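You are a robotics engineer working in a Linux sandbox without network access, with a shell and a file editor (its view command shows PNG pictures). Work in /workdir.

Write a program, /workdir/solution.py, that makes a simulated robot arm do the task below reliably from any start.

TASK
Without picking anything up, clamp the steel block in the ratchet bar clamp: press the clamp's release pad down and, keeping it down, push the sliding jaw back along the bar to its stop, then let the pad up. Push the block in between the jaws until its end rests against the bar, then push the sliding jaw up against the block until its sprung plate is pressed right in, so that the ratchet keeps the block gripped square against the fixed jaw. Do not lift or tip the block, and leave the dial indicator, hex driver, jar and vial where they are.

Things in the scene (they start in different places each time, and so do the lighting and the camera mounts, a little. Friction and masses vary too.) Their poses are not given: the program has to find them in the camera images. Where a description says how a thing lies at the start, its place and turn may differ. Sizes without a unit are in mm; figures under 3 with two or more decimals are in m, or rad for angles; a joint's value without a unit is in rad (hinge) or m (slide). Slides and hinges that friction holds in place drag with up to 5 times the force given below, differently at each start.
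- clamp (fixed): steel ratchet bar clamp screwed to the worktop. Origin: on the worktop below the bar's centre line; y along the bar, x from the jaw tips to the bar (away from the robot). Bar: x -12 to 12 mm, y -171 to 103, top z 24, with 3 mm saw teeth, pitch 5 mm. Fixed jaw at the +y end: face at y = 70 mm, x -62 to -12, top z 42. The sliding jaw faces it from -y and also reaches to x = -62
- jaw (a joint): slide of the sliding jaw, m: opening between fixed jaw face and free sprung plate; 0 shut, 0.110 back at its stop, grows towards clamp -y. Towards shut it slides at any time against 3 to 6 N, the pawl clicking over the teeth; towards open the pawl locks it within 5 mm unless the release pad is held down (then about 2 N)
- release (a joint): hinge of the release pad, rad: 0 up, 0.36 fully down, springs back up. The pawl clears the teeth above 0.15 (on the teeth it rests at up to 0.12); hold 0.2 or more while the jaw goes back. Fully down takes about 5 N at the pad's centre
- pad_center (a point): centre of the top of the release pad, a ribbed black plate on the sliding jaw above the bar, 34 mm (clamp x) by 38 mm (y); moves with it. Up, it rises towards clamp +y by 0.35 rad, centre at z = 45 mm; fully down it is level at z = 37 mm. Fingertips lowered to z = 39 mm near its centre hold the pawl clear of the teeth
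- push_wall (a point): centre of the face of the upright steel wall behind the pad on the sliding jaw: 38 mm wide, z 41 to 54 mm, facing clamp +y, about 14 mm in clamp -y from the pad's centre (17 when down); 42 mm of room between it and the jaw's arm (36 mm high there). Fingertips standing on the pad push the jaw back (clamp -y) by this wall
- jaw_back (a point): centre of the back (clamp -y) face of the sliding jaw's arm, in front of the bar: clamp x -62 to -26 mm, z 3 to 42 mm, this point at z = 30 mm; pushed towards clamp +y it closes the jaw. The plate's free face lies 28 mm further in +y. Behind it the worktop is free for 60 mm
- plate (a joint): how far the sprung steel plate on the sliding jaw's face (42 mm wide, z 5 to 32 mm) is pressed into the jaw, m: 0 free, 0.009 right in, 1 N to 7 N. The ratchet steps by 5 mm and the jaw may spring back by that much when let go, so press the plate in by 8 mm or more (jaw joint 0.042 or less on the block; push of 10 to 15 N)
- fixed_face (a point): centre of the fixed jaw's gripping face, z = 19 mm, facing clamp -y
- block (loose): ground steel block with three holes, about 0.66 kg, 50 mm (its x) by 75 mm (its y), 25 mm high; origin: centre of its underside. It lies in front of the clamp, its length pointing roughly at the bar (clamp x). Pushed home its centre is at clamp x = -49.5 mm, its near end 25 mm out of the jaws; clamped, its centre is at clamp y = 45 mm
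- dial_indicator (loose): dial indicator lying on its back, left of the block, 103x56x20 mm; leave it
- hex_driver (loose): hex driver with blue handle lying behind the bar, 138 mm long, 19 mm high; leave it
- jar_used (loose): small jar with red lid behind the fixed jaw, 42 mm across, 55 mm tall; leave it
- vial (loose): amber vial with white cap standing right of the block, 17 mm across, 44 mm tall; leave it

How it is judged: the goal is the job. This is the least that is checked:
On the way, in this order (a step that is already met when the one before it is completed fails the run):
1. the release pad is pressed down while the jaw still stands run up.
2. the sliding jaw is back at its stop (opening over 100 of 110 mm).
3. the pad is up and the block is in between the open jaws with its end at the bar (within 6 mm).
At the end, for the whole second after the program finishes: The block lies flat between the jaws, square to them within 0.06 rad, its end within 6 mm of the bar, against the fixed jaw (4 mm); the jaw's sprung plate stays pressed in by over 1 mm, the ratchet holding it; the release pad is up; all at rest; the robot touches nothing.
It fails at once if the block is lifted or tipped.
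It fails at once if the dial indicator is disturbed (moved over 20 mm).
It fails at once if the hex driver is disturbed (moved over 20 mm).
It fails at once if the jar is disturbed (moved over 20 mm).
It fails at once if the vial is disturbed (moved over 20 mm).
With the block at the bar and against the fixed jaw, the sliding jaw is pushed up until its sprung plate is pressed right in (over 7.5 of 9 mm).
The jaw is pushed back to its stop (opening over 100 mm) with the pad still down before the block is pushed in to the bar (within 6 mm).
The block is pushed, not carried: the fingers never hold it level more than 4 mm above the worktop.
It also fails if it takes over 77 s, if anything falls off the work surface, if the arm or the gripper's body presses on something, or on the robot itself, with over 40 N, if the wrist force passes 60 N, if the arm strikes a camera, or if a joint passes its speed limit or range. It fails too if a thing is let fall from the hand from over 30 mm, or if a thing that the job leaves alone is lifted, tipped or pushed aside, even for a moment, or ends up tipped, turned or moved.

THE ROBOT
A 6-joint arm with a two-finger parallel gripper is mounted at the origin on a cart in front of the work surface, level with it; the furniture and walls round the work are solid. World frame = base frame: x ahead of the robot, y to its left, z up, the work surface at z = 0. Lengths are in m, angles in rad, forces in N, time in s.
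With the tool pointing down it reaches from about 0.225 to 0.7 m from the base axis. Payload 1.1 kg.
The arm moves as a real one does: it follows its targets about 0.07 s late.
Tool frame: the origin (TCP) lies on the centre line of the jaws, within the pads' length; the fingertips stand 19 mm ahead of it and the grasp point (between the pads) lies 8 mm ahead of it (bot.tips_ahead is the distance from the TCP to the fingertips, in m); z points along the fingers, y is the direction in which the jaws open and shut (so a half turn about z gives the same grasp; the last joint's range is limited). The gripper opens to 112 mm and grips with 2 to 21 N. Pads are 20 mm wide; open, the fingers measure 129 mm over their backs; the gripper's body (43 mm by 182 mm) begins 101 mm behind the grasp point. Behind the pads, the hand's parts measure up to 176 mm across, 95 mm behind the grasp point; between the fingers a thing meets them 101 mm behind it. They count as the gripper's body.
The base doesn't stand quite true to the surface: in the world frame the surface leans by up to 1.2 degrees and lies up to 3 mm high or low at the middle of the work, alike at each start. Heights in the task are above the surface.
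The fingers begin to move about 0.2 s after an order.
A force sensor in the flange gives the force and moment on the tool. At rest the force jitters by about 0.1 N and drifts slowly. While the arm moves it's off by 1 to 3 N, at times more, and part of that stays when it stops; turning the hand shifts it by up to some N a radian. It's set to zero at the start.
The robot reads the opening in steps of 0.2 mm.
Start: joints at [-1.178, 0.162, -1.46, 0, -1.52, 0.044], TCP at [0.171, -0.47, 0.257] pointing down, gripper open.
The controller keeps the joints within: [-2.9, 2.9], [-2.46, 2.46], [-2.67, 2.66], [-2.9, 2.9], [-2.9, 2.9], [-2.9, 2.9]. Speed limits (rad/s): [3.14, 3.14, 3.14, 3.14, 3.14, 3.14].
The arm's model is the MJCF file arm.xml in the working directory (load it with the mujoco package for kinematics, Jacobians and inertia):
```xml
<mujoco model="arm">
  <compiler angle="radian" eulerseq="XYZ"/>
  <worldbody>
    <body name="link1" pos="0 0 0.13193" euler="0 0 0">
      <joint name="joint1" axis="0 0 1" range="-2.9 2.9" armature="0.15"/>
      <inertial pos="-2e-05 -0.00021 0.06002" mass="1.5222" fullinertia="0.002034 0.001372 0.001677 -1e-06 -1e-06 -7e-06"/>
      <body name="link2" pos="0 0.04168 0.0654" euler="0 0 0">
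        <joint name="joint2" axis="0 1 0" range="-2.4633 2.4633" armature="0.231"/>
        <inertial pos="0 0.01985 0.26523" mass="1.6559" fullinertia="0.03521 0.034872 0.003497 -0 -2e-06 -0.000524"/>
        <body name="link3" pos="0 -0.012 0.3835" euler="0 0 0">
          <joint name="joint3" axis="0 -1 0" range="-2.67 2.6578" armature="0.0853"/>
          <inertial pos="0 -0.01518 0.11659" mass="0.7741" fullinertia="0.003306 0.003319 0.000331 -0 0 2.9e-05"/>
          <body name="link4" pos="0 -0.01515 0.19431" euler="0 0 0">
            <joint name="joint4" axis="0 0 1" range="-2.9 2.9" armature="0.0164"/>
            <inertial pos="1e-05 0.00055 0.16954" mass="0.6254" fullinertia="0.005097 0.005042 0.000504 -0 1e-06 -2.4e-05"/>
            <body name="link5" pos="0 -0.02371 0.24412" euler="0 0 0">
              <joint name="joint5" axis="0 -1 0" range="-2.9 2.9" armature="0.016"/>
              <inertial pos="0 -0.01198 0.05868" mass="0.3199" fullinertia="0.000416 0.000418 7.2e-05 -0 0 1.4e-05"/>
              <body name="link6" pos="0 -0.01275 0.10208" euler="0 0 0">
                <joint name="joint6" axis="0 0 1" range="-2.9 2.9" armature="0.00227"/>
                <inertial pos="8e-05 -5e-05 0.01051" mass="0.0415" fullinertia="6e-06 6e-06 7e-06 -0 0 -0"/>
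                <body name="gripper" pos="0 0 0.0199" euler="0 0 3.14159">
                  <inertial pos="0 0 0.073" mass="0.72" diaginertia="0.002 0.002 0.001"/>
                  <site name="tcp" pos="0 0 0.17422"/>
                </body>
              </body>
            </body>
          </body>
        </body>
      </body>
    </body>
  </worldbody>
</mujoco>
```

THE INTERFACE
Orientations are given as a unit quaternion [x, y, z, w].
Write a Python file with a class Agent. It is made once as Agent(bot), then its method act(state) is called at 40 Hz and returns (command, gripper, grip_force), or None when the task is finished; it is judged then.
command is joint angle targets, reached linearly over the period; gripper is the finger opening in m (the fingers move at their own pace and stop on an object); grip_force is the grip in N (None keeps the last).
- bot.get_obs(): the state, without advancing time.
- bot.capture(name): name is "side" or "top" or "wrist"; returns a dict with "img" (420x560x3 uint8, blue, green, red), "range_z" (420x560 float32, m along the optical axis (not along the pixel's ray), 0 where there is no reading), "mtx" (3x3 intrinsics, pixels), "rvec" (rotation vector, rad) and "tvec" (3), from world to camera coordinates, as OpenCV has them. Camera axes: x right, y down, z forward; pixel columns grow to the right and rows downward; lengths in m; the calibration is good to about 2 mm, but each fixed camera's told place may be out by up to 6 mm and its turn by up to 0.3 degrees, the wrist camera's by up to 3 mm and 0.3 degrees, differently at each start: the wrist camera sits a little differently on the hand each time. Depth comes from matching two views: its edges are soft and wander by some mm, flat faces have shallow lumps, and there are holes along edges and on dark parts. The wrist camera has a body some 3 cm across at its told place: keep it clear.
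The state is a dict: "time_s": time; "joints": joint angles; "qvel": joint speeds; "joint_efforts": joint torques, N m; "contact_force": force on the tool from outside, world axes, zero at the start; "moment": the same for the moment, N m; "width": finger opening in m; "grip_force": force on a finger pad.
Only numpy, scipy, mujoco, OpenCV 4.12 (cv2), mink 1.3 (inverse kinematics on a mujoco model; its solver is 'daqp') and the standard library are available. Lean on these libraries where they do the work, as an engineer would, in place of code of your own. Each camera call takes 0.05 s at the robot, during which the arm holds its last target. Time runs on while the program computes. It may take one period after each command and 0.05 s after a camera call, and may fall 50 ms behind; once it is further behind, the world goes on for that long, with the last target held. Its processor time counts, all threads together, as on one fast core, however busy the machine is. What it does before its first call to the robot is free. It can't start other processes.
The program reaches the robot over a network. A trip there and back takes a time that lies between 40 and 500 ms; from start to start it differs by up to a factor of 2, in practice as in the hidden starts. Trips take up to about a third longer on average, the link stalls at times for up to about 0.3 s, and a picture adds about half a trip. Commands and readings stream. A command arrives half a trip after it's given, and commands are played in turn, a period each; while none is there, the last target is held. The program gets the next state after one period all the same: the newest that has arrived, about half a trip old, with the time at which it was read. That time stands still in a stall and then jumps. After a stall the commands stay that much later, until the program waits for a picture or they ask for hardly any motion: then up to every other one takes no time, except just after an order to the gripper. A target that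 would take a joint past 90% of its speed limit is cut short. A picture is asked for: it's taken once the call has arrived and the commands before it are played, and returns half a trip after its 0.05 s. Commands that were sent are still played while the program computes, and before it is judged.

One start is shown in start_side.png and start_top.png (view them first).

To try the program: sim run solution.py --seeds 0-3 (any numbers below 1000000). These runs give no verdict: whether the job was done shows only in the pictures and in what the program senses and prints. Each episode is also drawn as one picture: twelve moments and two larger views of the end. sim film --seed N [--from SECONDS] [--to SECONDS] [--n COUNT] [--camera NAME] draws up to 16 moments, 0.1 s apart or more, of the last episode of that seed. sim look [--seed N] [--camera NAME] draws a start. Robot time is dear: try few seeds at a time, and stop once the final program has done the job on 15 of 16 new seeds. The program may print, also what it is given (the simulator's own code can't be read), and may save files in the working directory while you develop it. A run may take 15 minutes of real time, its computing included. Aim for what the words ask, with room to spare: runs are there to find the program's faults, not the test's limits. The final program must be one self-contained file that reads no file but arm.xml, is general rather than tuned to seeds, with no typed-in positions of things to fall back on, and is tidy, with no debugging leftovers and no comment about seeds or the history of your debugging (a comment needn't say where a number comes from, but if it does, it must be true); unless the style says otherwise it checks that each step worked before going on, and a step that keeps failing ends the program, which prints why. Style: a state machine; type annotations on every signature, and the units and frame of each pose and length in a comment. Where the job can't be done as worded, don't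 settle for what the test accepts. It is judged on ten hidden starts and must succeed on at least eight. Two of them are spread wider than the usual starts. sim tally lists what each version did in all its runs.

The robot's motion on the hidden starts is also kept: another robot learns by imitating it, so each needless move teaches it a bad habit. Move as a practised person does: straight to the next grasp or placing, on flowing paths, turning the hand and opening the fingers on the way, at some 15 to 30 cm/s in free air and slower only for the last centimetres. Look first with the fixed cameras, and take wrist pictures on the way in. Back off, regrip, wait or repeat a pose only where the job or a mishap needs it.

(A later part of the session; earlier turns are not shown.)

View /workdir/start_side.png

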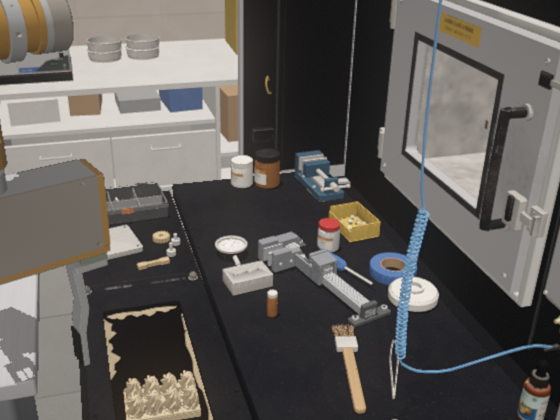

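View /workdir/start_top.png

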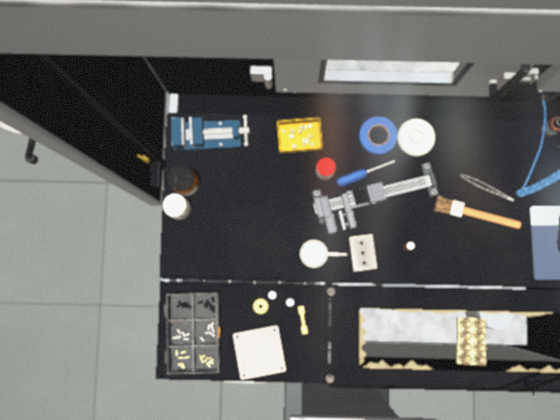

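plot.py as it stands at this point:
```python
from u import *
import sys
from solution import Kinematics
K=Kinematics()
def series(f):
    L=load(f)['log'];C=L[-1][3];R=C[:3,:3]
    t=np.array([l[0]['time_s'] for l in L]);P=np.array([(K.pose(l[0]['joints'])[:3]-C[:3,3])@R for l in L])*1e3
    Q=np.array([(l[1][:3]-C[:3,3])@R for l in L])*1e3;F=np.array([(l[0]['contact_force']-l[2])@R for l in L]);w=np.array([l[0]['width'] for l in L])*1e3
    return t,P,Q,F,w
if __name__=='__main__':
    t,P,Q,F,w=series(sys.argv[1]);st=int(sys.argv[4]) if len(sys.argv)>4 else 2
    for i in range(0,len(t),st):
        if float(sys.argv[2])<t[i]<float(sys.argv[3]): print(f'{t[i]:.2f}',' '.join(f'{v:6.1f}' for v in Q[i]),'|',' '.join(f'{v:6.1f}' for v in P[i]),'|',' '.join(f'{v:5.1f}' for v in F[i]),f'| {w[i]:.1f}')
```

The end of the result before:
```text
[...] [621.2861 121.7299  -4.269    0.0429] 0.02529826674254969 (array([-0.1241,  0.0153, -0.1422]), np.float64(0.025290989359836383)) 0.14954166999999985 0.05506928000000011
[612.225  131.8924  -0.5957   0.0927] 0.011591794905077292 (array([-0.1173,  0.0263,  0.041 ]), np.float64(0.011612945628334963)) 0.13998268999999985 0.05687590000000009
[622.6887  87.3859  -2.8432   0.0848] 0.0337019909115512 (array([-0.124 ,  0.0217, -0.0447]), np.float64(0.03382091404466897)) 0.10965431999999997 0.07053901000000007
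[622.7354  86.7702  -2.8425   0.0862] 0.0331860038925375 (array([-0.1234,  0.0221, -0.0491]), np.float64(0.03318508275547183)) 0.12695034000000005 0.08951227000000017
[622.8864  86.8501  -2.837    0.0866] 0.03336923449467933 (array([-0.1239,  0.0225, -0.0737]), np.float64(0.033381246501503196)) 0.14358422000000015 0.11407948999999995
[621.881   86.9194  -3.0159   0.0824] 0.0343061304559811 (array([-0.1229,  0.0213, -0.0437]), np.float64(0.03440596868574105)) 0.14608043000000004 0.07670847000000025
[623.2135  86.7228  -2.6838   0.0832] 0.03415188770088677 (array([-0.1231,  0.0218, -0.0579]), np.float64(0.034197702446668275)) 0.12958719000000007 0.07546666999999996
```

```bash
cd /workdir; cat solution.py logtail.txt > dev.py; sim run dev.py --seeds 0 --film; python plot.py $(ls data/r_*|tail -1) 3 40 3
```

```text
seed 0: ran (24.03 s, 0.57 s of it while the program computed)
  peaks (forces smoothed over 0.04 s; joint_speed as a share of its limit): {'wrist_N': 11.74, 'joint_speed': 0.27}
  printed:
    0.0 jaw opening 34.8 mm, block at clamp x -123.8 mm, y 19.4 mm, turned 0.007 rad [627.5  89.7   3.5] 0.061
    3.94 jaw opening 33.3 mm, block at clamp x -123.8 mm, y 19.4 mm, turned 0.007 rad [622.7  86.9  -2.9] 0.087
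    10.52 jaw opening 106.2 mm, block at clamp x -123.4 mm, y 22.6 mm, turned -0.059 rad [622.7  86.9  -2.9] 0.087
    16.39 jaw opening 106.5 mm, block at clamp x -49.7 mm, y 21.9 mm, turned 0.006 rad [622.7  86.9  -2.9] 0.087
    Done: jaw opening 51.0 mm, block at clamp x -49.8 mm, y 42.5 mm, turned -0.006 rad
    22.34 jaw opening 51.0 mm, block at clamp x -49.8 mm, y 42.5 mm, turned -0.006 rad [622.7  86.9  -2.9] 0.087
    /workdir/data/r_1799214582422507381.pkl [-1.5  0.8 -0.8]
seed 0 drawn, picture: /workdir/pics/film_8_0.png
1 run
3.07  -96.5 -103.9  138.2 | -138.2 -139.0  147.7 |  -5.7  -0.9   0.1 | 0.4
3.12  -82.8  -90.1  134.7 | -127.6 -128.4  145.1 |  -5.9  -1.4  -0.7 | 0.4
3.21  -69.1  -76.4  131.2 | -112.5 -113.1  141.2 |  -6.6  -2.0  -0.3 | 0.4
3.27  -55.4  -62.6  127.7 | -100.3 -101.0  138.2 |  -6.3  -1.4   0.4 | 0.4
3.37  -42.2  -49.4  124.4 |  -83.3  -84.2  134.0 |  -6.9  -3.0  -0.2 | 0.4
3.44  -30.3  -37.5  121.4 |  -69.4  -70.5  130.5 |  -6.9  -1.9   0.6 | 0.4
3.51  -21.1  -28.2  119.0 |  -57.3  -58.4  127.5 |  -6.1  -1.7  -1.0 | 0.4
3.59  -15.0  -22.1  117.5 |  -41.9  -43.7  123.7 |  -7.0  -1.5  -0.5 | 0.4
3.67  -11.9  -19.0  116.7 |  -30.1  -32.2  120.8 |  -7.2  -2.0  -0.3 | 0.4
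3.74  -10.8  -18.0  116.4 |  -21.6  -23.3  118.5 |  -7.2  -2.3  -0.5 | 0.4
3.82  -10.7  -17.8  116.4 |  -16.2  -17.9  117.1 |  -6.0  -2.4  -0.2 | 0.4
3.88  -10.7  -17.8  116.4 |  -13.4  -15.9  116.6 |  -6.8  -2.7  -0.3 | 0.4
4.31  -10.6  -17.8  116.2 |  -10.8  -17.2  116.5 |   0.5  -0.2  -0.7 | 0.4
4.38  -10.1  -17.9  113.6 |  -10.8  -17.5  116.4 |   0.1  -0.3  -0.5 | 0.4
4.47   -8.6  -18.1  106.0 |  -10.7  -17.7  116.4 |   0.1  -0.1  -0.7 | 0.4
4.54   -6.5  -18.4   94.9 |  -10.8  -17.8  115.7 |   0.2   0.0   0.2 | 0.4
4.62   -4.2  -18.7   83.2 |   -9.6  -18.0  112.4 |  -0.5  -0.6   0.5 | 0.4
4.69   -2.0  -19.0   72.0 |   -5.0  -18.1  104.9 |  -0.0  -0.8   1.2 | 0.4
4.76   -0.5  -19.2   63.8 |   -3.6  -18.5   94.4 |   0.4  -1.0  -0.1 | 0.4
4.84   -0.0  -19.3   59.5 |   -3.0  -19.1   80.1 |   0.2  -0.5   0.2 | 0.4
4.92    0.0  -19.3   57.1 |   -2.1  -19.5   68.8 |   0.9  -0.3  -0.2 | 0.4
4.98    0.0  -19.3   54.8 |   -0.8  -19.6   61.9 |   0.5  -0.7  -0.5 | 0.4
5.06    0.0  -19.3   52.6 |    0.6  -19.5   58.2 |   0.6  -0.8  -0.3 | 0.4
5.12    0.0  -19.3   50.3 |    0.5  -19.5   56.7 |  -0.5  -0.7  -0.0 | 0.4
5.21    0.0  -19.3   48.1 |    0.5  -19.5   54.6 |  -0.1  -1.0   0.2 | 0.4
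5.29    0.0  -19.3   45.8 |    0.4  -19.5   52.2 |   0.2  -0.7   0.3 | 0.4
5.37    0.0  -19.3   43.6 |    0.3  -19.5   49.9 |   0.4  -0.4   0.3 | 0.4
5.43   -0.0  -19.3   41.3 |    0.3  -19.4   48.0 |   0.2  -0.0   2.3 | 0.4
5.52    0.0  -19.7   39.5 |    0.3  -19.3   47.7 |  -0.5  -0.5   4.8 | 0.4
5.58    0.0  -21.0   38.5 |    0.4  -18.9   46.6 |  -1.7   1.0   6.6 | 0.4
5.67    0.0  -23.0   38.3 |    0.5  -18.5   43.4 |   0.7   0.9   3.7 | 0.4
5.73    0.0  -25.3   38.3 |    0.6  -18.2   41.3 |   0.6   2.0   4.7 | 0.4
5.81   -0.0  -27.5   38.3 |    0.6  -18.2   40.1 |   0.4   3.1   3.9 | 0.4
5.88   -0.0  -30.0   38.3 |    0.6  -19.8   39.7 |   0.4   2.9   4.7 | 0.4
5.96    0.0  -33.2   38.3 |    0.7  -22.2   39.6 |   0.3   3.3   4.5 | 0.4
6.03    0.0  -37.3   38.3 |    0.8  -24.8   39.5 |   0.4   4.0   5.1 | 0.4
6.12   -0.0  -41.8   38.3 |    0.8  -26.2   39.6 |   0.1   6.9   4.7 | 0.4
6.18    0.0  -46.3   38.3 |    0.8  -28.5   39.6 |   0.2   6.8   5.4 | 0.4
6.27    0.0  -50.8   38.3 |    0.8  -32.8   39.6 |  -0.2   6.1   5.2 | 0.4
6.33   -0.0  -55.3   38.3 |    0.8  -36.7   39.6 |   0.2   6.4   5.9 | 0.4
6.42    0.0  -59.8   38.3 |    0.8  -41.7   39.6 |  -0.2   6.5   5.9 | 0.4
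6.49    0.0  -64.3   38.3 |    0.8  -46.2   39.6 |   0.0   6.5   6.4 | 0.4
6.57   -0.0  -68.8   38.3 |    0.8  -50.7   39.6 |  -0.2   5.9   6.7 | 0.4
6.63    0.0  -73.3   38.3 |    0.7  -54.7   39.6 |   0.2   6.7   7.3 | 0.4
6.72    0.0  -77.8   38.3 |    0.7  -59.6   39.6 |   0.5   6.4   7.3 | 0.4
6.78   -0.0  -82.3   38.3 |    0.7  -63.6   39.6 |  -0.1   6.4   7.2 | 0.4
6.87    0.0  -86.8   38.3 |    0.7  -68.6   39.6 |   0.3   6.9   7.3 | 0.4
6.93    0.0  -91.2   38.3 |    0.7  -72.6   39.6 |   0.7   6.6   7.8 | 0.4
7.01   -0.0  -95.1   38.3 |    0.7  -77.0   39.6 |   0.5   6.0   7.2 | 0.4
7.08   -0.0  -97.4   38.3 |    0.7  -81.5   39.6 |   0.9   6.5   7.2 | 0.4
7.15   -0.0  -98.2   38.3 |    0.7  -85.3   39.6 |   0.6   6.5   7.7 | 0.4
7.24    0.0  -98.7   38.3 |    0.7  -89.7   39.6 |   1.4   6.4   6.6 | 0.4
7.31   -0.0  -99.1   38.3 |    0.7  -91.8   39.6 |   1.3   5.6   6.9 | 0.4
7.38   -0.0  -99.6   38.3 |    0.7  -92.7   39.6 |   1.1   5.4   7.1 | 0.4
7.46    0.0 -100.0   38.3 |    0.7  -93.1   39.6 |   0.8   5.8   7.2 | 0.4
7.53    0.0 -100.5   38.3 |    0.7  -93.4   39.6 |   1.2   6.0   7.0 | 0.4
7.61   -0.0 -100.9   38.3 |    0.7  -93.8   39.6 |   1.2   6.1   7.0 | 0.4
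7.68    0.0 -101.4   38.3 |    0.7  -94.3   39.6 |   1.0   6.0   7.2 | 0.4
7.76    0.0 -101.8   38.3 |    0.7  -94.7   39.6 |   1.3   6.4   6.9 | 0.4
7.83    0.0 -102.3   38.3 |    0.7  -95.1   39.6 |   1.1   6.2   7.3 | 0.4
7.91    0.0 -102.7   38.3 |    0.7  -95.6   39.6 |   1.3   6.2   7.1 | 0.4
7.98   -0.0 -103.2   38.3 |    0.7  -96.0   39.6 |   1.2   6.0   7.0 | 0.4
8.05    0.0 -103.6   38.3 |    0.7  -96.4   39.6 |   1.4   6.5   7.0 | 0.4
8.13    0.0 -104.1   38.3 |    0.7  -96.9   39.6 |   1.4   6.1   6.9 | 0.4
8.22    0.0 -104.5   38.3 |    0.7  -97.4   39.6 |   0.9   6.2   7.6 | 0.4
8.29    0.0 -105.0   38.3 |    0.7  -97.9   39.6 |   1.0   6.2   7.4 | 0.4
8.37    0.0 -105.3   38.3 |    0.7  -98.3   39.6 |   0.8   5.8   7.4 | 0.4
8.43    0.0 -105.5   38.3 |    0.7  -98.6   39.7 |   0.5   6.3   7.7 | 0.4
8.51    0.0 -105.5   38.3 |    0.7  -98.6   39.6 |   0.7   7.1   7.5 | 0.4
8.58    0.0 -105.5   38.3 |    0.7  -98.6   39.7 |   0.7   7.3   7.7 | 0.4
8.66    0.0 -105.5   38.3 |    0.7  -98.6   39.7 |   0.5   7.0   7.5 | 0.4
8.73    0.0 -105.5   38.3 |    0.7  -98.6   39.7 |   0.9   7.0   7.8 | 0.4
8.81    0.0 -105.5   38.3 |    0.7  -98.6   39.7 |   0.6   6.9   7.9 | 0.4
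8.88    0.0 -105.4   38.3 |    0.7  -98.6   39.7 |   0.6   7.0   7.6 | 0.4
8.95    0.0 -104.9   38.6 |    0.7  -98.6   39.7 |   0.4   7.2   7.8 | 0.4
9.04    0.0 -103.6   39.2 |    0.7  -98.6   39.6 |   0.7   7.1   7.8 | 0.4
9.12   -0.0 -101.7   40.0 |    0.7  -98.6   39.7 |   0.7   6.8   7.5 | 0.4
9.19   -0.0  -99.7   41.1 |    0.7  -98.6   39.7 |   0.8   6.7   7.7 | 0.4
9.26    0.0  -98.0   43.8 |    0.7  -98.6   39.7 |   0.7   6.0   7.6 | 0.4
9.34    0.0  -97.0   50.3 |    0.7  -98.6   39.5 |   1.1   4.3   6.0 | 0.4
9.41   -0.6  -96.3   60.2 |    0.7  -98.5   39.4 |   0.5   3.1   5.5 | 0.4
9.45   -4.8  -93.4   69.5 |    0.6  -98.6   39.8 |   1.5   2.2   4.2 | 0.4
9.55  -15.4  -86.3   74.7 |   -1.3  -98.6   43.8 |   3.1   0.9  -1.6 | 0.4
9.63  -31.1  -75.6   76.8 |   -4.2  -98.6   50.2 |   1.6   0.2  -1.9 | 0.4
9.71  -48.5  -63.9   77.8 |   -6.6  -98.4   59.1 |  -0.1  -0.5  -1.5 | 0.4
9.78  -65.9  -52.2   78.8 |  -10.4  -97.3   71.0 |   1.2  -2.3   0.8 | 0.4
9.87  -83.2  -40.4   79.9 |  -24.9  -86.8   76.4 |   0.2  -2.3  -0.2 | 0.4
9.93 -100.6  -28.7   80.9 |  -39.8  -75.6   77.7 |  -0.4  -0.0  -0.8 | 0.4
10.01 -118.0  -17.0   81.9 |  -57.2  -62.4   78.8 |  -0.3   0.1  -1.3 | 3.3
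10.08 -135.4   -5.2   82.9 |  -74.4  -48.7   79.9 |   0.9   1.3  -0.1 | 11.8
10.17 -151.9    5.9   83.9 |  -93.7  -35.9   81.2 |   0.1   0.3  -0.7 | 18.4
10.24 -164.2   14.2   84.6 | -111.1  -23.9   82.3 |  -0.4   0.8   0.6 | 19.7
10.31 -170.1   18.2   84.9 | -126.5  -13.4   83.2 |   0.2  -1.3  -0.1 | 19.9
10.38 -171.3   19.0   85.0 | -144.0   -1.8   84.4 |   0.1  -0.3  -0.7 | 19.9
10.46 -171.3   19.0   85.0 | -159.8    8.0   85.2 |  -0.1   0.3  -0.7 | 19.9
10.84 -171.3   19.0   84.8 | -171.2   18.0   85.4 |   0.1   0.2   0.5 | 19.9
10.93 -171.7   19.4   82.3 | -171.2   18.3   85.2 |  -0.1   0.3   0.1 | 19.9
11.00 -172.8   20.4   74.9 | -171.2   18.5   85.1 |   0.3   0.3  -0.0 | 19.9
11.07 -174.4   21.9   64.1 | -171.2   18.8   84.6 |  -0.4   0.3   0.1 | 19.9
11.15 -176.1   23.4   52.8 | -171.0   19.6   81.6 |  -0.5   0.3   0.5 | 19.9
11.22 -177.7   24.8   42.1 | -171.4   20.9   74.3 |  -0.9   0.9  -0.6 | 19.9
11.30 -178.6   25.7   34.0 | -173.1   22.7   61.8 |  -0.5   0.2   0.7 | 19.9
11.37 -178.8   25.9   28.5 | -175.2   24.0   51.5 |  -0.5   0.2   0.4 | 19.9
11.44 -178.8   25.9   24.0 | -178.1   25.1   41.2 |  -0.0   0.1  -1.1 | 19.9
11.52 -178.8   25.9   19.5 | -179.1   25.7   33.4 |  -0.1   0.7  -0.3 | 19.9
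11.60 -178.8   25.9   15.1 | -178.9   25.9   27.6 |  -0.4   0.8   0.5 | 19.9
11.66 -178.4   25.9   11.3 | -178.6   26.0   24.0 |   0.1   0.4   0.8 | 19.9
11.75 -177.1   25.8    9.4 | -178.5   25.9   18.4 |   0.2  -0.1   0.4 | 19.9
11.82 -175.1   25.7    9.0 | -178.6   25.9   14.0 |  -0.0   0.6   0.4 | 19.9
11.89 -172.7   25.5    9.0 | -178.3   25.9   10.9 |   0.7   0.1  -0.3 | 19.9
11.97 -169.8   25.4    9.0 | -177.5   26.0    8.3 |   0.4   0.8  -0.4 | 19.9
12.04 -165.9   25.1    9.0 | -177.3   25.8    7.3 |  -0.8   0.4  -0.0 | 19.9
12.12 -161.6   24.9    9.0 | -174.2   25.9    7.6 |   0.2   0.7   0.2 | 19.9
12.19 -157.2   24.6    9.0 | -170.7   25.7    8.1 |  -2.2   0.6   0.4 | 19.9
12.28 -152.9   24.4    9.0 | -167.1   25.4    8.0 |  -2.5   1.3   0.6 | 19.9
12.35 -148.5   24.1    9.0 | -162.1   25.1    8.0 |  -1.2   1.2  -0.1 | 19.9
12.42 -144.1   23.9    9.0 | -158.1   24.8    8.1 |  -2.3   1.1  -0.9 | 19.9
12.49 -139.8   23.6    9.0 | -153.4   24.5    8.1 |  -0.8   1.2  -0.5 | 19.9
12.57 -135.4   23.4    9.0 | -148.9   24.2    8.2 |  -1.2   1.5  -1.0 | 19.9
12.64 -131.0   23.1    9.0 | -144.3   23.9    8.3 |  -1.6   0.9  -0.6 | 19.9
12.72 -126.7   22.9    9.0 | -139.7   23.7    8.5 |  -1.5   0.6  -1.3 | 19.9
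12.79 -122.3   22.7    9.0 | -135.2   23.4    8.7 |  -1.2   1.1  -1.1 | 19.9
12.88 -117.8   22.6    9.0 | -130.2   23.2    8.8 |  -1.7   0.5  -0.7 | 19.9
12.95 -113.3   22.6    9.0 | -125.8   22.9    8.8 |  -1.6  -0.2  -0.7 | 19.9
13.02 -108.8   22.6    9.0 | -121.8   22.7    8.9 |  -0.8  -0.2  -1.2 | 19.9
13.10 -104.6   22.6    9.0 | -116.8   22.6    8.9 |  -1.2   0.9  -1.4 | 19.9
13.18 -101.7   22.6    9.0 | -112.3   22.6    8.9 |  -1.6   0.6  -0.7 | 19.9
13.24 -100.5   22.6    9.0 | -108.3   22.6    9.0 |  -1.7   0.2  -1.2 | 19.9
13.32 -100.0   22.6    9.0 | -103.6   22.6    9.1 |  -1.6  -0.2  -0.8 | 19.9
13.39  -99.5   22.6    9.0 | -101.2   22.6    9.2 |  -1.0   0.4  -0.5 | 19.9
13.47  -99.1   22.6    9.0 | -100.2   22.6    9.2 |  -2.1   1.0  -0.5 | 19.9
13.53  -98.6   22.6    9.0 |  -99.9   22.6    9.2 |  -2.1   1.0  -0.3 | 19.9
13.61  -98.2   22.6    9.0 |  -99.5   22.6    9.2 |  -1.9   0.8  -0.0 | 19.9
13.69  -97.7   22.6    9.0 |  -99.0   22.6    9.2 |  -1.8   0.7   0.2 | 19.9
13.77  -97.3   22.6    9.0 |  -98.5   22.7    9.2 |  -1.9   0.5   0.1 | 19.9
13.85  -96.8   22.6    9.0 |  -98.0   22.7    9.2 |  -1.8   0.5   0.2 | 19.9
13.92  -96.4   22.6    9.0 |  -97.6   22.7    9.2 |  -2.2   0.6   0.2 | 19.9
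13.99  -95.9   22.6    9.0 |  -97.1   22.7    9.2 |  -1.9   0.6   0.8 | 19.9
14.07  -95.5   22.6    9.0 |  -97.1   22.7    9.2 |  -3.2   0.9   1.4 | 19.9
14.15  -95.0   22.6    9.0 |  -97.1   22.7    9.2 |  -4.3   1.2   2.5 | 19.9
14.22  -94.6   22.6    9.0 |  -97.1   22.7    9.2 |  -5.3   1.1   3.6 | 19.9
14.29  -94.1   22.6    9.0 |  -97.1   22.7    9.2 |  -6.4   1.1   4.5 | 19.9
14.37  -93.7   22.6    9.0 |  -97.1   22.7    9.2 |  -7.4   0.9   5.4 | 19.9
14.45  -93.3   22.6    9.0 |  -97.1   22.7    9.2 |  -8.1   0.6   5.9 | 19.9
14.53  -93.1   22.6    9.0 |  -97.1   22.7    9.2 |  -8.7   0.7   6.7 | 19.9
14.59  -93.0   22.6    9.0 |  -97.1   22.7    9.2 |  -9.1   0.9   6.6 | 19.9
14.67  -93.0   22.6    9.0 |  -97.1   22.7    9.2 |  -9.6   0.5   7.5 | 19.9
14.75  -93.0   22.6    9.0 |  -97.1   22.7    9.2 | -10.0   0.5   7.5 | 19.9
14.82  -93.0   22.6    9.0 |  -97.1   22.7    9.2 |  -9.7   0.7   7.4 | 19.9
14.89  -93.0   22.6    9.0 |  -97.1   22.7    9.2 |  -9.9   0.7   7.8 | 19.9
14.97  -93.0   22.6    9.0 |  -97.1   22.7    9.2 |  -9.8   0.7   7.3 | 19.9
15.04  -93.4   22.6    9.1 |  -97.1   22.7    9.2 | -10.0   0.7   7.1 | 19.9
15.12  -95.0   22.6    9.3 |  -97.1   22.7    9.2 |  -9.8   0.5   7.2 | 19.9
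15.19  -98.3   22.6   10.0 |  -97.1   22.7    9.2 |  -9.7   0.9   7.3 | 19.9
15.26 -102.0   22.7   12.3 |  -97.1   22.7    9.2 | -10.0   0.6   7.4 | 19.9
15.34 -104.5   22.7   18.4 |  -97.1   22.7    9.2 |  -7.0   0.9   3.7 | 19.9
15.42 -105.6   22.7   28.4 |  -97.1   22.6    9.3 |  -1.8   0.8  -1.1 | 19.9
15.49 -106.0   22.7   40.2 |  -97.4   22.1   12.7 |  -0.6   0.2  -0.3 | 19.9
15.57 -106.4   22.6   52.2 | -101.5   22.0   20.3 |  -0.0  -0.4   0.0 | 19.9
15.65 -106.1   21.3   63.4 | -106.3   21.6   29.7 |  -0.3  -0.6  -0.7 | 19.9
15.72 -103.3   14.7   71.9 | -107.4   21.6   39.7 |   0.4   0.7   0.2 | 19.9
15.80  -97.0    1.0   76.5 | -107.5   21.8   53.3 |  -0.3   0.9  -0.3 | 19.9
15.87  -88.6  -17.1   78.8 | -106.8   20.7   63.2 |  -0.3   2.0  -0.0 | 19.9
15.95  -79.8  -36.1   80.7 | -102.4   12.9   72.6 |  -0.2   2.0  -0.2 | 19.9
16.02  -71.1  -54.6   82.5 |  -96.0    0.4   78.1 |  -0.7   0.8   0.4 | 19.9
16.09  -64.1  -69.8   83.9 |  -87.5  -17.9   81.0 |   0.0   1.2   0.3 | 19.5
16.16  -60.2  -78.2   84.8 |  -79.9  -35.0   82.6 |  -0.2   0.6  -0.1 | 13.6
16.24  -59.1  -80.5   85.0 |  -70.3  -56.0   84.5 |   0.1  -0.0  -0.0 | 3.9
16.32  -59.0  -80.7   85.0 |  -61.5  -75.9   86.1 |   0.5  -1.4   0.3 | 0.7
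16.39  -59.0  -80.7   85.0 |  -59.0  -81.9   86.6 |   0.0  -0.2  -0.1 | 0.4
16.83  -58.4  -80.7   83.6 |  -58.9  -78.7   85.1 |  -0.1   0.0  -0.6 | 0.4
16.91  -56.0  -80.7   78.1 |  -58.9  -78.6   85.0 |   0.3  -0.2  -0.2 | 0.4
16.98  -51.9  -80.8   68.4 |  -58.9  -78.5   84.8 |   0.4  -0.0   0.3 | 0.4
17.06  -47.6  -81.0   58.0 |  -59.1  -78.6   82.8 |  -0.9   0.1   1.4 | 0.4
17.14  -44.9  -81.0   49.7 |  -54.9  -78.9   75.7 |   0.1   0.6   1.1 | 0.4
17.20  -44.0  -81.0   44.1 |  -51.6  -79.1   67.6 |   0.2  -0.7   0.0 | 0.4
17.28  -44.0  -81.0   39.5 |  -46.8  -79.6   55.4 |   0.2   0.2  -0.2 | 0.4
17.37  -44.0  -81.0   35.0 |  -44.3  -79.9   46.8 |   0.1  -0.5  -0.7 | 0.4
17.43  -44.0  -80.9   30.8 |  -43.4  -80.2   43.6 |  -0.2  -0.7  -0.4 | 0.4
17.52  -44.0  -80.1   28.0 |  -41.6  -80.6   40.1 |  -0.1  -0.1  -0.5 | 0.4
17.59  -44.0  -78.3   27.1 |  -41.1  -80.9   35.6 |  -0.1   0.4  -0.7 | 0.4
17.65  -44.0  -76.1   27.0 |  -42.2  -80.9   32.1 |  -0.0  -0.2  -0.9 | 0.4
17.74  -44.0  -73.8   27.0 |  -43.9  -80.7   28.3 |  -0.7   0.1   0.0 | 0.4
17.80  -44.0  -71.1   27.0 |  -44.9  -80.1   27.5 |   0.0   0.5   0.3 | 0.4
17.88  -44.0  -67.4   27.0 |  -44.5  -78.5   27.1 |   0.1   0.1  -0.2 | 0.4
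17.95  -44.0  -63.1   27.0 |  -44.1  -76.5   26.8 |   0.2   0.2   0.4 | 0.4
18.04  -44.0  -58.6   27.0 |  -44.0  -73.6   26.4 |   0.5  -1.9   0.6 | 0.4
18.12  -44.0  -54.1   27.0 |  -44.0  -73.5   26.5 |   0.4  -7.3   1.2 | 0.4
18.18  -44.0  -49.6   27.0 |  -44.0  -73.1   26.5 |   0.0 -10.7   1.0 | 0.4
18.27  -44.0  -45.1   27.0 |  -44.0  -69.8   26.5 |  -0.1  -8.3   1.0 | 0.4
18.33  -44.0  -40.6   27.0 |  -44.0  -66.5   26.5 |   0.2 -12.0   1.3 | 0.4
18.41  -44.0  -36.1   27.0 |  -44.0  -62.0   26.5 |  -0.1  -9.9   1.7 | 0.4
18.48  -44.0  -31.6   27.0 |  -44.0  -57.5   26.5 |   0.1  -9.5   0.9 | 0.4
18.57  -44.0  -27.1   27.0 |  -44.0  -52.5   26.4 |  -0.1  -8.8   1.6 | 0.4
18.63  -44.0  -22.6   27.0 |  -44.0  -48.6   26.5 |   0.1 -10.3  -0.2 | 0.4
18.72  -44.0  -18.1   27.0 |  -44.0  -43.6   26.4 |  -0.1 -10.8   0.6 | 0.4
18.79  -44.0  -14.1   27.0 |  -44.0  -39.2   26.4 |   0.4  -7.4   2.8 | 0.4
18.87  -44.0  -11.7   27.0 |  -44.0  -36.5   26.4 |   0.6 -12.7   1.1 | 0.4
18.93  -44.0  -10.8   27.0 |  -44.0  -32.3   26.4 |   0.9 -10.3   0.6 | 0.4
19.01  -44.0  -10.4   27.0 |  -44.0  -28.2   26.4 |   0.1 -10.8   1.7 | 0.4
19.07  -44.0   -9.9   27.0 |  -44.0  -26.4   26.4 |   0.6 -11.8   1.9 | 0.4
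19.16  -44.0   -9.5   27.0 |  -44.0  -24.3   26.4 |   0.5  -9.7   1.8 | 0.4
19.23  -44.0   -9.0   27.0 |  -44.0  -23.9   26.4 |   0.7  -9.4   2.4 | 0.4
19.32  -44.0   -8.6   27.0 |  -44.0  -23.8   26.4 |   0.7 -10.3   1.9 | 0.4
19.39  -44.0   -8.1   27.0 |  -44.0  -23.8   26.4 |   0.7 -10.4   2.1 | 0.4
19.47  -44.0   -7.7   27.0 |  -44.0  -23.5   26.4 |   0.4 -10.7   2.1 | 0.4
19.54  -44.0   -7.2   27.0 |  -44.0  -23.3   26.4 |   0.9 -10.9   2.3 | 0.4
19.61  -44.0   -6.8   27.0 |  -44.0  -23.0   26.4 |   1.1 -10.5   2.0 | 0.4
19.69  -44.0   -6.3   27.0 |  -44.0  -22.7   26.4 |   1.1 -11.0   2.4 | 0.4
19.75  -44.0   -5.9   27.0 |  -44.0  -22.5   26.4 |   0.8 -11.1   2.3 | 0.4
19.84  -44.0   -5.4   27.0 |  -44.0  -22.1   26.4 |   1.1 -11.1   2.2 | 0.4
19.91  -44.0   -5.0   27.0 |  -44.0  -21.9   26.4 |   0.9 -11.5   2.3 | 0.4
19.99  -44.0   -4.5   27.0 |  -44.0  -20.9   26.4 |   1.3  -9.3   2.9 | 0.4
20.06  -44.0   -4.1   27.0 |  -44.0  -19.5   26.4 |   1.1  -9.7   2.5 | 0.4
20.13  -44.0   -3.7   27.0 |  -44.0  -19.0   26.4 |   0.7  -9.9   2.7 | 0.4
20.22  -44.0   -3.5   27.0 |  -44.0  -18.9   26.4 |   0.7 -10.5   2.7 | 0.4
20.28  -44.0   -3.5   27.0 |  -44.0  -18.7   26.4 |   0.5 -10.9   2.6 | 0.4
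20.37  -44.0   -3.5   27.0 |  -44.0  -18.5   26.4 |   0.6 -11.0   2.9 | 0.4
20.43  -44.0   -3.5   27.0 |  -44.0  -18.4   26.4 |   1.1 -11.1   2.5 | 0.4
20.52  -44.0   -3.5   27.0 |  -44.0  -18.4   26.4 |   0.8 -10.9   2.6 | 0.4
20.58  -44.0   -3.5   27.0 |  -44.0  -18.4   26.4 |   0.9 -10.6   2.5 | 0.4
20.66  -44.0   -3.5   27.0 |  -44.0  -18.4   26.4 |   0.8 -10.8   2.3 | 0.4
20.74  -44.0   -3.9   27.0 |  -44.0  -18.4   26.4 |   0.8 -10.9   2.3 | 0.4
20.81  -44.0   -5.0   27.1 |  -44.0  -18.4   26.4 |   0.7 -10.8   2.3 | 0.4
20.88  -44.0   -6.9   27.3 |  -44.0  -18.4   26.4 |   0.8 -11.0   2.7 | 0.4
20.96  -44.0   -9.1   27.5 |  -44.0  -18.4   26.4 |   1.1 -10.9   2.6 | 0.4
21.03  -44.0  -11.3   27.7 |  -44.0  -18.4   26.4 |   1.0 -10.6   2.1 | 0.4
21.12  -44.0  -13.6   27.9 |  -44.0  -18.5   26.4 |   0.6  -7.8   1.4 | 0.4
21.19  -44.0  -15.8   28.1 |  -43.9  -18.5   26.4 |   0.8  -6.5   1.7 | 0.4
21.26  -44.0  -18.1   28.3 |  -43.9  -18.5   26.3 |   0.5  -4.8   1.4 | 0.4
21.32  -44.0  -20.3   28.5 |  -43.9  -18.5   26.3 |   0.5  -3.8   0.7 | 0.4
21.42  -44.0  -22.6   28.7 |  -43.9  -18.5   26.3 |   0.2  -2.3  -0.2 | 0.4
21.48  -44.3  -24.7   30.1 |  -43.9  -18.5   26.3 |   0.2  -1.2  -1.0 | 0.4
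21.57  -45.5  -26.8   35.0 |  -44.1  -18.5   26.7 |   0.9  -0.2  -1.1 | 0.4
21.63  -47.7  -28.6   44.0 |  -44.5  -19.0   27.6 |   0.3  -0.2  -0.7 | 0.4
21.72  -50.5  -30.3   55.2 |  -45.0  -19.2   30.1 |   0.7   0.1  -0.7 | 0.4
21.79  -53.3  -32.0   66.7 |  -46.7  -22.1   35.9 |   0.5   0.7  -0.4 | 0.4
21.85  -56.2  -33.7   78.3 |  -48.8  -24.7   43.1 |   1.2  -0.4   0.4 | 0.4
21.94  -59.0  -35.4   89.7 |  -52.8  -28.1   56.5 |   0.5   0.8   0.1 | 0.4
22.01  -61.6  -37.0  100.1 |  -55.6  -30.5   67.2 |   0.2   0.6   0.1 | 0.4
22.09  -63.3  -38.0  107.0 |  -58.5  -33.2   80.6 |   0.0  -0.4   0.0 | 0.4
22.17  -63.9  -38.4  109.7 |  -60.7  -35.4   92.2 |  -0.1   0.0  -0.3 | 0.4
22.23  -64.0  -38.4  110.0 |  -62.7  -37.0  101.4 |  -0.8  -0.1   0.9 | 0.4
22.31  -64.0  -38.4  110.0 |  -63.7  -38.2  108.1 |   0.4   0.0   0.4 | 0.4
```

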